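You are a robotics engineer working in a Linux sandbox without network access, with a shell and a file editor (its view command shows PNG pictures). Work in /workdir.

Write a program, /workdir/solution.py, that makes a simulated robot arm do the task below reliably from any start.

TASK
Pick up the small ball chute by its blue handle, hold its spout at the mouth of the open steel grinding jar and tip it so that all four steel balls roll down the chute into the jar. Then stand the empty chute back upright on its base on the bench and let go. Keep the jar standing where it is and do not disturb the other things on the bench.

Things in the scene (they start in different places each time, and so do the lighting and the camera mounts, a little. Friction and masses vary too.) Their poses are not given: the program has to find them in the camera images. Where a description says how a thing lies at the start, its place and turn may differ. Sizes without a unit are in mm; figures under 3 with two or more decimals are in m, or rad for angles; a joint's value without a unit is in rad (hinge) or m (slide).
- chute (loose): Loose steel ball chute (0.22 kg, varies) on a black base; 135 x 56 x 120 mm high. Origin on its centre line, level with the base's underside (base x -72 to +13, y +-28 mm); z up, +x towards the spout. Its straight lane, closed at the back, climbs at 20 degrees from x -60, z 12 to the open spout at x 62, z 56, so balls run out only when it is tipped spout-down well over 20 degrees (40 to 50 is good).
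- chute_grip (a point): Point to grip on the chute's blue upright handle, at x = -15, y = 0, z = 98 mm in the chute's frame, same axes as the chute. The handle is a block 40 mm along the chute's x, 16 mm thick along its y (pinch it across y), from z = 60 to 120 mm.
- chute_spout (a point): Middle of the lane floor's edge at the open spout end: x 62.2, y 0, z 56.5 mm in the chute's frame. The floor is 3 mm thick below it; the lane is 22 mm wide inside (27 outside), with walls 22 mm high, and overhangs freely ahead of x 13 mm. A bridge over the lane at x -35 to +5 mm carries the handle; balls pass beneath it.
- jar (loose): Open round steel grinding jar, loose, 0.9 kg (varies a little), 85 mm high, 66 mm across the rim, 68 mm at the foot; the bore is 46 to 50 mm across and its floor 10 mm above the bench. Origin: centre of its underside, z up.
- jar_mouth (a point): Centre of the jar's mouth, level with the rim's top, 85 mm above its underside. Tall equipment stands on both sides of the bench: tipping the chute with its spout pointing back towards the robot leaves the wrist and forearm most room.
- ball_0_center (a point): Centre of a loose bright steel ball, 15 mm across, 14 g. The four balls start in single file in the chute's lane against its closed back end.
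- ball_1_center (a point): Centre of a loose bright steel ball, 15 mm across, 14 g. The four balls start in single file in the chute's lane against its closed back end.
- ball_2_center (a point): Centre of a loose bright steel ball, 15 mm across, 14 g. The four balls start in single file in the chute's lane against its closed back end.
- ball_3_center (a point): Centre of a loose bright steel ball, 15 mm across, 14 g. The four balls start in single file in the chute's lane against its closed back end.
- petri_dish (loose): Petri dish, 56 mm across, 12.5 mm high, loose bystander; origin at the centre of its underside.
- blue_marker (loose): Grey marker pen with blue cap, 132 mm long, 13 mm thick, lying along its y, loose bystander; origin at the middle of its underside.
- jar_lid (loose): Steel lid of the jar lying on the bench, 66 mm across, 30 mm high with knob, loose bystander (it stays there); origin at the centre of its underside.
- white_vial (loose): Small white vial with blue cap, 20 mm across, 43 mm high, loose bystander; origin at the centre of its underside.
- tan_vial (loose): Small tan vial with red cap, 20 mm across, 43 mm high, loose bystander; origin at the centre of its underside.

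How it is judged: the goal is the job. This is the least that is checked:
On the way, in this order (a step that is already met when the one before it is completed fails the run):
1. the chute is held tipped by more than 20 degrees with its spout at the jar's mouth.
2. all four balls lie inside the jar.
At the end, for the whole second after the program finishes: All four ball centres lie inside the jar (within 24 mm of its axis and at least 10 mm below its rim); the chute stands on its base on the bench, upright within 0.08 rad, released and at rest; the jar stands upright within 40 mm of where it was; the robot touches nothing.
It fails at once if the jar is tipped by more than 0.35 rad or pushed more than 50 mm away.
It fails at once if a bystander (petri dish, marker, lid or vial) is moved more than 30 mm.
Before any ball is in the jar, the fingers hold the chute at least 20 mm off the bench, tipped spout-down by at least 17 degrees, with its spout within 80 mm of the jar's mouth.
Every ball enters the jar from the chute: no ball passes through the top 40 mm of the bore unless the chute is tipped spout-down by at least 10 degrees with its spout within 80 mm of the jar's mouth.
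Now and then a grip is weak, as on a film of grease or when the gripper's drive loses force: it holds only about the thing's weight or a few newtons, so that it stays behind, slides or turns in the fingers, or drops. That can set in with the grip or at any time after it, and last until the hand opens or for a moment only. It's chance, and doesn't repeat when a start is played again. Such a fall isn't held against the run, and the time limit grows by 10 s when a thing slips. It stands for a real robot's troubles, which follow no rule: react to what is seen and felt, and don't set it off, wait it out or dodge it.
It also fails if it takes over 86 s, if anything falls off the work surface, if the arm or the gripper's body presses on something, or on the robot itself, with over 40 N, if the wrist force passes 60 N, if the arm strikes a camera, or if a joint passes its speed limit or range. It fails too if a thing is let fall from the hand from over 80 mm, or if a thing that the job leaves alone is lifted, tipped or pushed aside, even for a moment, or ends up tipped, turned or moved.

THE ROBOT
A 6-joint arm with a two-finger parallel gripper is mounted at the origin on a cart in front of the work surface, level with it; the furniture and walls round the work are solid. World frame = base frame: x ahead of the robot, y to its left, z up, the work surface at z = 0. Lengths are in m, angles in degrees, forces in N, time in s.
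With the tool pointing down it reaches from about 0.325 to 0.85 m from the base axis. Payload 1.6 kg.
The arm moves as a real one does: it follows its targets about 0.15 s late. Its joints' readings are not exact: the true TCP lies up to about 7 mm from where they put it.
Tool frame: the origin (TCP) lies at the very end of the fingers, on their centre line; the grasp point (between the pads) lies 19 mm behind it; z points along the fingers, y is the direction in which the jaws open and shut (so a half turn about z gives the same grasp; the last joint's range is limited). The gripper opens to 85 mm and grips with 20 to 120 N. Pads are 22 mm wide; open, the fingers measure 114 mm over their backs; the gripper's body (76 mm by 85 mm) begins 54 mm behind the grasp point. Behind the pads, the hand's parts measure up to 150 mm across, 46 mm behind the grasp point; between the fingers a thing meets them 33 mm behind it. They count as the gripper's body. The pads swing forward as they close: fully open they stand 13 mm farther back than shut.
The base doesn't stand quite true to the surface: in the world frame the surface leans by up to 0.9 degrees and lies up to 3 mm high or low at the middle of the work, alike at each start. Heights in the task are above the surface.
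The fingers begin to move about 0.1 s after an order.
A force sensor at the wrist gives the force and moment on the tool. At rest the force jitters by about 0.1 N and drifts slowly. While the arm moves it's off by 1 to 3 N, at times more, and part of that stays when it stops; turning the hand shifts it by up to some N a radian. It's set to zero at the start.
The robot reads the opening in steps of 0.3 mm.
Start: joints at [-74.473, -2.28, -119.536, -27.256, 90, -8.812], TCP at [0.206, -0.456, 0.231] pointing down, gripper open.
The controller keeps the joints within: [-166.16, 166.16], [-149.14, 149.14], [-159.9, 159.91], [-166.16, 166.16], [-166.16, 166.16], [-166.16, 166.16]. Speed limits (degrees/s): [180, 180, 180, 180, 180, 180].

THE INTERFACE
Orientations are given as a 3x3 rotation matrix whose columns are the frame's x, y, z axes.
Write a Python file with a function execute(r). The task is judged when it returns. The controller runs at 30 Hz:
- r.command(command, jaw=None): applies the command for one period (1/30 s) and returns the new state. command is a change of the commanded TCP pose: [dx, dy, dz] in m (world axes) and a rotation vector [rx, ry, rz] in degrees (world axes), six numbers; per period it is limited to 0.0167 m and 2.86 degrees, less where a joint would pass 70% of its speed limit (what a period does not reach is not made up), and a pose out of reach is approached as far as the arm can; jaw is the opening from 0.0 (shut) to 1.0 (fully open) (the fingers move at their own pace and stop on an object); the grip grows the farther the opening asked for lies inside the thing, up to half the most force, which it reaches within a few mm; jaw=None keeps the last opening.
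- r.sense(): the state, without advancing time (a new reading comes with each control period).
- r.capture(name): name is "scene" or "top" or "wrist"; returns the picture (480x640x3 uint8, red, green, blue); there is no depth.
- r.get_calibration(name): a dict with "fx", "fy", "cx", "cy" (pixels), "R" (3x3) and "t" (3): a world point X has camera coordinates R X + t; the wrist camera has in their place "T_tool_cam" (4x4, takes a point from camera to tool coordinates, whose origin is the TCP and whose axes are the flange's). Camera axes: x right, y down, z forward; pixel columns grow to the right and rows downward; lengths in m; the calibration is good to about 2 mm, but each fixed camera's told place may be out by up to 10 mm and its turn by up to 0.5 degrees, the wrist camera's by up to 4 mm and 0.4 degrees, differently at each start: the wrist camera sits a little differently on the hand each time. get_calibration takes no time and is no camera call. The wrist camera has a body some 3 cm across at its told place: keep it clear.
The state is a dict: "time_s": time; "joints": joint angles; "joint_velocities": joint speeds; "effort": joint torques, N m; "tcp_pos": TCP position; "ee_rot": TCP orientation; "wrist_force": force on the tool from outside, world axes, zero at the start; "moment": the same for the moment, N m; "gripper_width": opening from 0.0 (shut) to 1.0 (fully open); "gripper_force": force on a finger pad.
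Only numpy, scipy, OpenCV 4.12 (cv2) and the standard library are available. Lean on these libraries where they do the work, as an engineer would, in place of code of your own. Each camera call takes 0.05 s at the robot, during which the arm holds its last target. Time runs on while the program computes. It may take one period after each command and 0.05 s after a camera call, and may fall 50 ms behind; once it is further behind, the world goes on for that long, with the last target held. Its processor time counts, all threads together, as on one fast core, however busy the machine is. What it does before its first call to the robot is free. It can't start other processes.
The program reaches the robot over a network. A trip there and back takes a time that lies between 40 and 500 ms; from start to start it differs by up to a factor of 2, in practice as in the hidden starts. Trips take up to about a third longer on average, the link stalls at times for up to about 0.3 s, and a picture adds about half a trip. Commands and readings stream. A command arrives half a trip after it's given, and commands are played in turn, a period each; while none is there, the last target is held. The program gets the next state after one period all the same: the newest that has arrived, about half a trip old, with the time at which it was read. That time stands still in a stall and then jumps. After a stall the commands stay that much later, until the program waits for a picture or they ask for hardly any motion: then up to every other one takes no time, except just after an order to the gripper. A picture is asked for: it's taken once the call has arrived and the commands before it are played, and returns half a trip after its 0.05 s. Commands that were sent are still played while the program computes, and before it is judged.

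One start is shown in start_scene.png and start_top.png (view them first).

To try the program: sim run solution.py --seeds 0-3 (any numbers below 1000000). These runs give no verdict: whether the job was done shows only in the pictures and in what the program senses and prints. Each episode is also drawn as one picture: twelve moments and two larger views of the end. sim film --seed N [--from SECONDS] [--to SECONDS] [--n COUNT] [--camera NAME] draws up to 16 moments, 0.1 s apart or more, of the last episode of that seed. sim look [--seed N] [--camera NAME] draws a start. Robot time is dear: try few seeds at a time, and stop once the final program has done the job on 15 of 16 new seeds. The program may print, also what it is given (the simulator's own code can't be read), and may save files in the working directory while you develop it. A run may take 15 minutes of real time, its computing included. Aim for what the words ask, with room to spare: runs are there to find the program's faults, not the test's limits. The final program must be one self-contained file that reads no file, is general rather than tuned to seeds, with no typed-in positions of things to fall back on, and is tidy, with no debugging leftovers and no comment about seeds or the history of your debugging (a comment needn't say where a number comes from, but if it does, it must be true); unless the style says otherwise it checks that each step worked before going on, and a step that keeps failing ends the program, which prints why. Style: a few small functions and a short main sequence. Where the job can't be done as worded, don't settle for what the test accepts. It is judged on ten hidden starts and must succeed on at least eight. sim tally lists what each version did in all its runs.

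View /workdir/start_scene.png

View /workdir/start_top.png

```bash
cd /workdir; ls -la; sim --help; sim run --help; sim look --help; sim film --help; nproc; python3 -V
```

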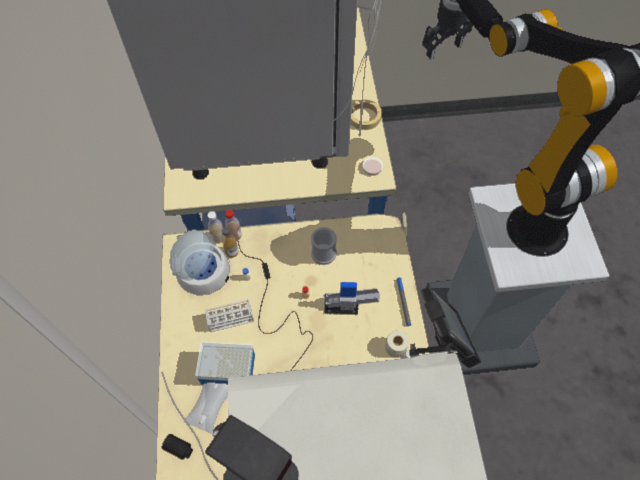

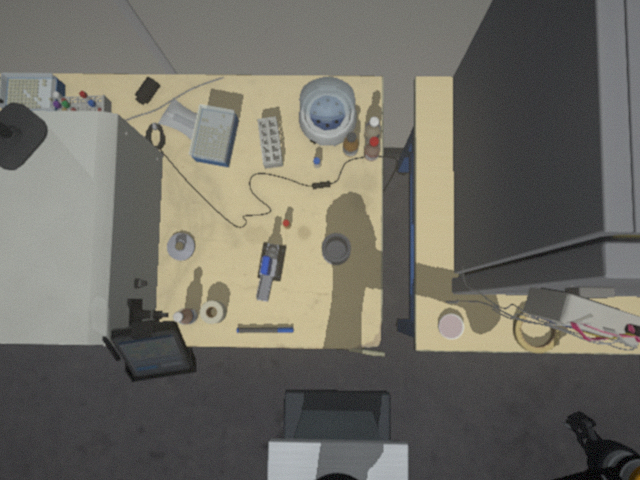

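```text
total 892
drwxr-xr-x  3 agent agent   4096 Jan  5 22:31 .
drwxr-xr-x 23 root  root    4096 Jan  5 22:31 ..
drwxr-xr-x  2 agent agent   4096 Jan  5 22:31 pics
-rw-r--r--  1 agent agent 396223 Jan  1  1970 start_scene.png
-rw-r--r--  1 agent agent 501684 Jan  1  1970 start_top.png
usage: sim [-h] {run,look,film,tally} ...

positional arguments:
  {run,look,film,tally}

options:
  -h, --help            show this help message and exit
usage: sim run [-h] [--seeds SEEDS] [--film] program

positional arguments:
  program

options:
  -h, --help     show this help message and exit
  --seeds SEEDS
  --film
usage: sim look [-h] [--seed SEED] [--camera CAMERA]

options:
  -h, --help       show this help message and exit
  --seed SEED
  --camera CAMERA
usage: sim film [-h] [--seed SEED] [--from START] [--to STOP] [--n N]
                [--camera CAMERA]

options:
  -h, --help       show this help message and exit
  --seed SEED
  --from START
  --to STOP
  --n N
  --camera CAMERA
4
Python 3.13.15
```

```bash
cd /workdir; for s in 1 2 3 4 5 6; do sim look --seed $s --camera top; done; sim look --seed 1 --camera wrist; sim look --seed 1; ls pics; sim tally
```

```text
picture: /workdir/pics/look_1.png
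picture: /workdir/pics/look_2.png
picture: /workdir/pics/look_3.png
picture: /workdir/pics/look_4.png
picture: /workdir/pics/look_5.png
picture: /workdir/pics/look_6.png
picture: /workdir/pics/look_7.png
picture: /workdir/pics/look_8.png
look_1.png
look_2.png
look_3.png
look_4.png
look_5.png
look_6.png
look_7.png
look_8.png
no runs yet
```

```bash
cd /workdir; python3 -c "
import cv2,numpy as np
I=[cv2.imread(f'pics/look_{i}.png') for i in range(1,9)]
print([i.shape for i in I])
c=[cv2.resize(i[130:380,130:490],None,fx=1.8,fy=1.8,interpolation=cv2.INTER_CUBIC) for i in I[:6]]
cv2.imwrite('m.png',np.vstack([np.hstack(c[:2]),np.hstack(c[2:4]),np.hstack(c[4:])]))
"
```

View /workdir/m.png

View /workdir/pics/look_7.png

```text
[(480, 640, 3), (480, 640, 3), (480, 640, 3), (480, 640, 3), (480, 640, 3), (480, 640, 3), (480, 640, 3), (480, 640, 3)]
```

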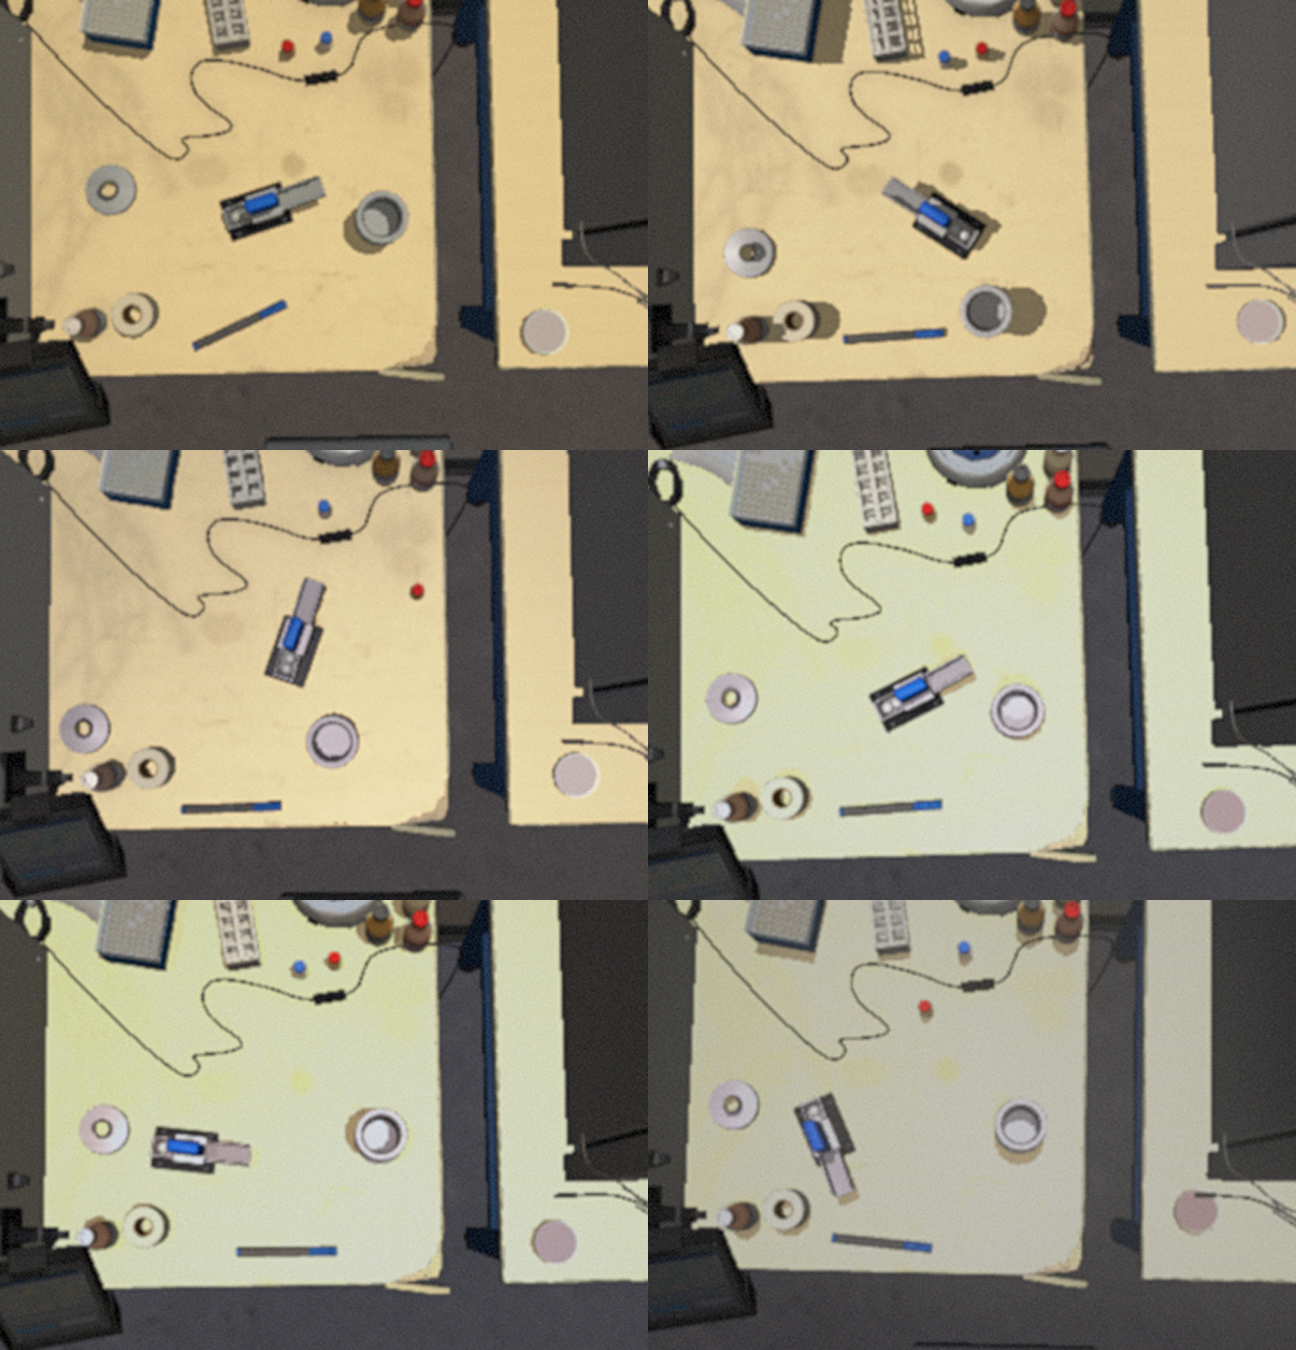

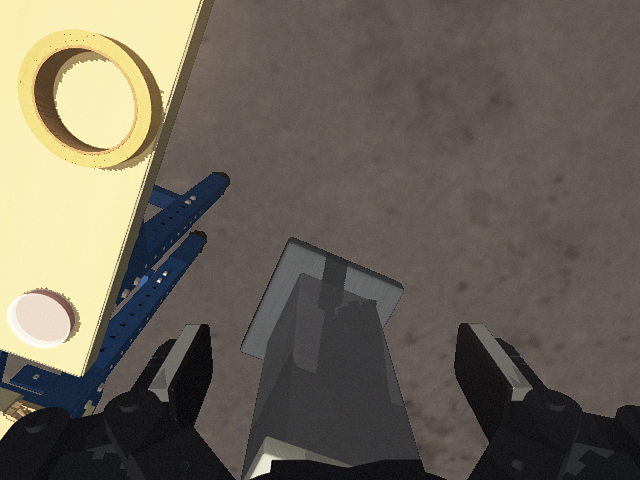

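```bash
cd /workdir; mkdir -p d; cat > p0.py <<'E'
import numpy as np, pickle
def execute(r):
    np.set_printoptions(precision=4,suppress=True)
    for c in ("scene","top","wrist"):
        k=r.get_calibration(c); print(c,k)
        if 'R' in k: print(-np.array(k['R']).T@np.array(k['t']))
    print(r.sense())
    for i in range(3):
        r.capture('top'); print(r.sense()['time_s'])
E
sim run p0.py --seeds 1
```

```text
seed 1: ran (2.07 s)
  peaks (forces smoothed over 0.04 s; joint_speed as a share of its limit): {'wrist_N': 0.01, 'joint_speed': 0.0}
  printed:
    scene {'fx': 594.8095467843348, 'fy': 594.8095467843348, 'cx': 322.6879704174432, 'cy': 240.25915556417442, 'R': array([[-0.9951,  0.0985, -0.0117],
           [ 0.0915,  0.8665, -0.4908],
           [-0.0382, -0.4894, -0.8712]]), 't': array([ 0.6149, -0.0551,  1.5986])}
    [0.678  0.7696 1.3729]
    top {'fx': 590.8082374251201, 'fy': 590.8082374251201, 'cx': 324.14956968211476, 'cy': 241.0256278892215, 'R': array([[-0.0192, -0.9998,  0.0079],
           [-0.9971,  0.0186, -0.0732],
           [ 0.0731, -0.0093, -0.9973]]), 't': array([0.0363, 0.5722, 1.3511])}
    [0.4725 0.0383 1.3891]
    wrist {'fx': 421.15445954678154, 'fy': 421.15445954678154, 'cx': 315.41057208614893, 'cy': 240.57305591214393, 'T_tool_cam': array([[ 0.0007, -0.9518, -0.3067,  0.0787],
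           [ 1.    ,  0.0007,  0.0003, -0.0084],
           [-0.0001, -0.3067,  0.9518, -0.1418],
           [ 0.    ,  0.    ,  0.    ,  1.    ]])}
    {'time_s': 0.0, 'joints': array([ -74.4068,   -2.1762, -119.5396,  -27.1237,   90.0437,   -8.8118]), 'joint_velocities': array([-0.0017,  0.004 , -0.0194, -0.0436,  0.0498,  0.0523]), 'effort': array([ -0.0648, -15.318 ,  19.5555,  -4.2795,   0.0018,   0.0039]), 'tcp_pos': array([ 0.2066, -0.4547,  0.2299]), 'ee_rot': array([[ 0.4132, -0.9106, -0.0004],
           [-0.9106, -0.4132,  0.0042],
           [-0.004 , -0.0014, -1.    ]]), 'wrist_force': array([0., 0., 0.]), 'moment': array([0.014 , 0.0093, 0.0053]), 'gripper_force': 0.0, 'gripper_width': 1.000983606557377}
    0.1917
    0.4417
    0.7083
1 run
```

```bash
cd /workdir; for s in $(seq 10 39); do f=$(sim look --seed $s --camera top | cut -d' ' -f2); mv $f d/top_$s.png; done; python3 -c "
import cv2,numpy as np
c=[cv2.imread(f'd/top_{i}.png')[150:370,140:410] for i in range(10,40)]
cv2.imwrite('m.png',np.vstack([np.hstack(c[i:i+6]) for i in range(0,30,6)]))
"
```

View /workdir/m.png

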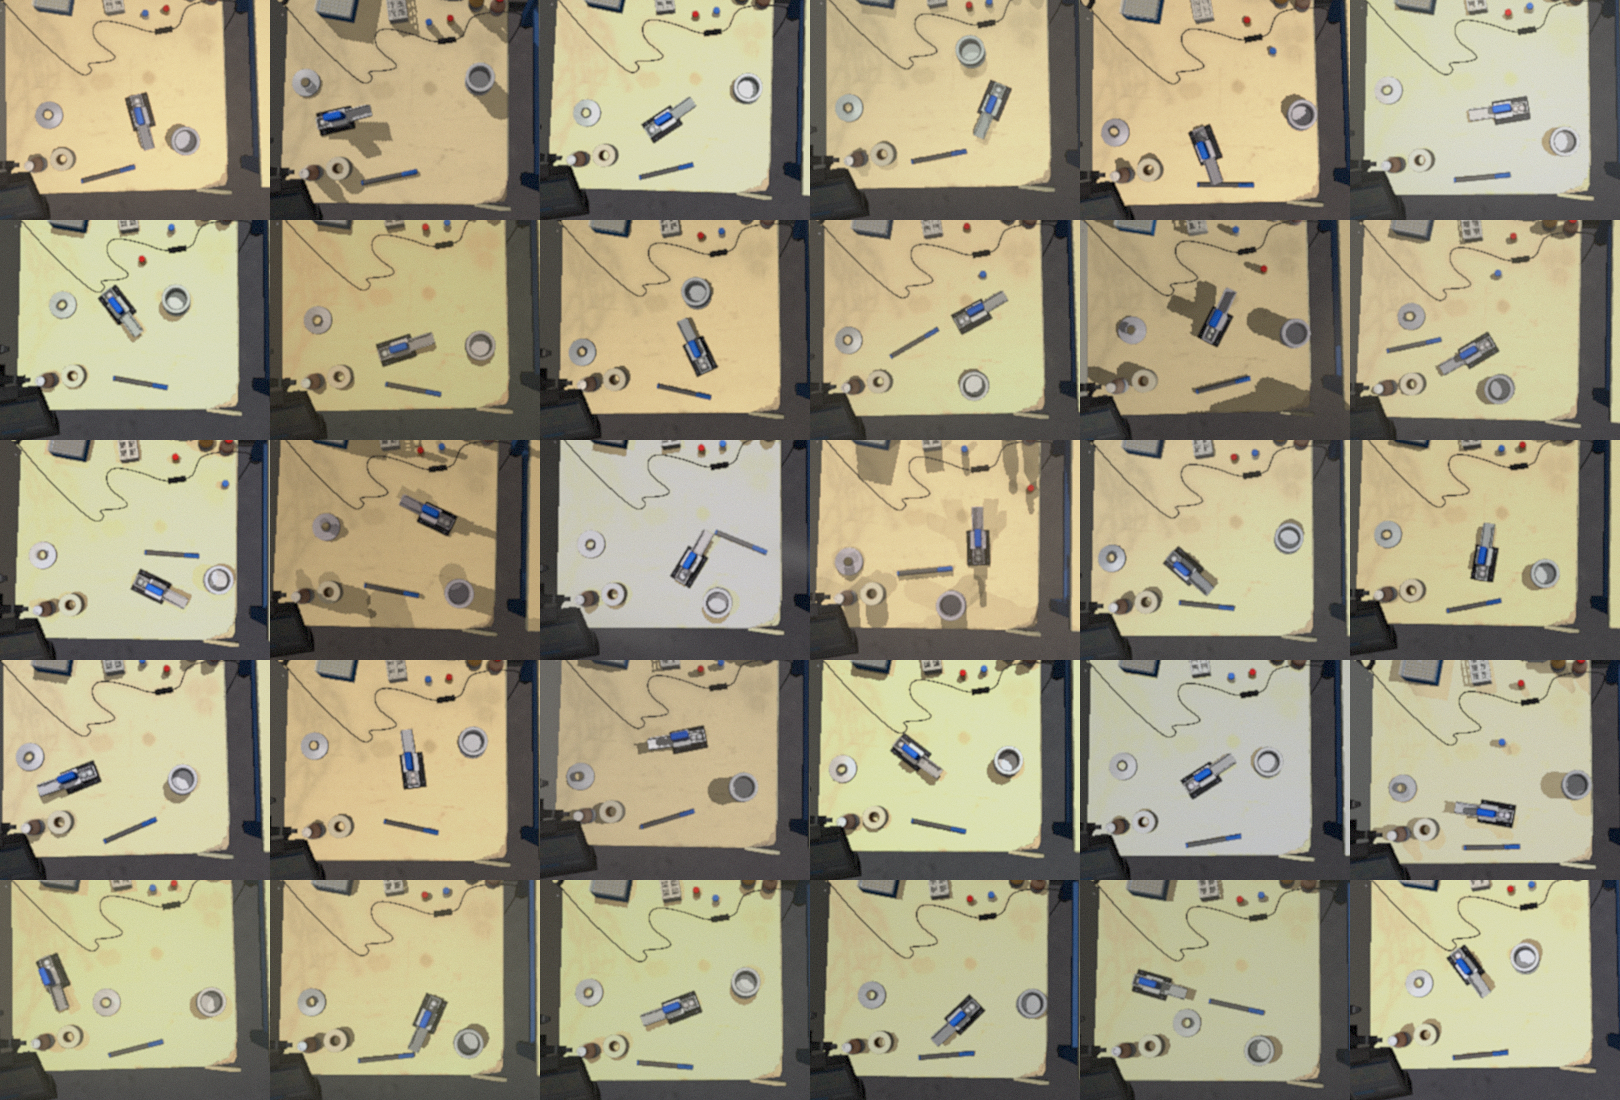

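```bash
cd /workdir; cat > p1.py <<'E'
import numpy as np, pickle, cv2
from scipy.spatial.transform import Rotation as Rot
def down(yaw,tilt=0): return Rot.from_euler('ZYX',[yaw,tilt,180],degrees=True).as_matrix()
def execute(r):
    cal={c:r.get_calibration(c) for c in ("scene","top","wrist")}
    s=r.sense(); cur=[s['tcp_pos'].copy(),s['ee_rot'].copy()]; log=[]; pics=[]
    def move(p,R,jaw=None):
        d=np.array(p)-cur[0]; w=Rot.from_matrix(R@cur[1].T).as_rotvec(degrees=True)
        n=int(30*max(np.linalg.norm(d)/.2,np.linalg.norm(w)/50,.5))
        for f in np.diff((1-np.cos(np.linspace(0,np.pi,n+1)))/2): log.append(r.command(np.r_[d*f,w*f],jaw))
        for i in range(15): log.append(r.command(np.zeros(6)))
        cur[:]=np.array(p),R; s=log[-1]
        print(round(s['time_s'],2),np.round((s['tcp_pos']-p)*1e3,2),Rot.from_matrix(s['ee_rot']@R.T).as_rotvec(degrees=True).round(2),s['joints'].round(1),s['wrist_force'].round(1))
    def snap(n): 
        im=r.capture(n); pics.append((n,im,r.sense())); cv2.imwrite(f'd/p1_{len(pics)}.png',im[...,::-1])
    def bp(u,v,z):
        k=cal['top'];o=-k['R'].T@k['t'];d=k['R'].T@[(u-k['cx'])/k['fx'],(v-k['cy'])/k['fy'],1];return o+d*(z-o[2])/d[2]
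    snap('top');snap('scene')
    h=bp(275.5,242.8,.115); j=bp(341.5,250.5,.085); print(h,j)
    move([.36,-.2,.25],down(-50),.55)
    R=down(-30);move(j+[0,0,.1]-R[:,0]*.04,R);snap('wrist')
    R=down(-70);move(h+[0,0,.09]-R[:,0]*.05,R);snap('wrist')
    move(h+[0,0,.03],R);snap('wrist');snap('top');snap('scene')
    R=down(20);move(h+[0,0,.09]-R[:,0]*.05,R);snap('wrist')
    R=down(110);move(h+[0,0,.09]-R[:,0]*.05,R);snap('wrist')
    move(h+[0,0,.03],R,0.19);snap('wrist')
    R=down(60,20);move(h+[0,0,.09],R)
    pickle.dump((cal,log,pics),open('d/p1.pk','wb'))
E
sim run p1.py --seeds 1; python3 -c "
import cv2,numpy as np
c=[cv2.imread(f'd/p1_{i}.png') for i in (3,4,5,7,8,9,10,6)]
cv2.imwrite('m.png',np.vstack([np.hstack(c[i:i+2]) for i in range(0,8,2)]))
"
```

View /workdir/m.png

```text
seed 1: ran (17.26 s)
  peaks (forces smoothed over 0.04 s; joint_speed as a share of its limit): {'wrist_N': 2.08, 'joint_speed': 0.55}
  printed:
    [0.56398423 0.13156675 0.115     ] [ 0.54635358 -0.01183318  0.085     ]
    2.4 [-0.69 -0.58  1.04] [-0.17 -0.09 -0.05] [ -39.9  -19.5 -129.5  -20.2   89.9   10.2] [ 0.1  0.4 -0.1]
    4.21 [-0.71 -0.95  1.5 ] [-0.16 -0.16 -0.09] [  -7.8    3.7 -122.4  -36.3   89.9   22.3] [ 0.2  0.4 -0.4]
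    5.83 [-0.64 -0.24  1.55] [-0.15 -0.04 -0.01] [  10.5   11.1 -109.6  -30.7   89.8   80.5] [0.1 0.1 0.1]
    7.12 [-0.32 -0.59  2.  ] [-0.28 -0.05 -0.06] [   5.6   17.5 -113.4  -40.9   89.7   75.6] [0.  0.2 0.2]
    10.17 [-0.44 -0.81  1.13] [ 0.   -0.23 -0.05] [   4.1    4.4 -117.7  -32.3   90.   -15.9] [0.4 0.6 0.2]
    12.7 [-0.87 -0.81  1.42] [ 0.24  0.01 -0.1 ] [   0.6   12.8 -107.5  -30.3   90.2 -109.3] [-0.6  1.2  0.6]
    13.97 [-0.17 -0.76  1.98] [ 0.33 -0.03 -0.07] [   5.3   17.5 -113.4  -41.    90.3 -104.6] [-0.3  1.   0. ]
    15.81 [-0.83 -0.9   0.86] [ 0.21 -0.18 -0.07] [ 11.1  17.7 -94.9  -9.4  75.2 -47.1] [-0.   1.4 -0.6]
seed 1 drawn, picture: /workdir/pics/film_2_1.png
1 run
```

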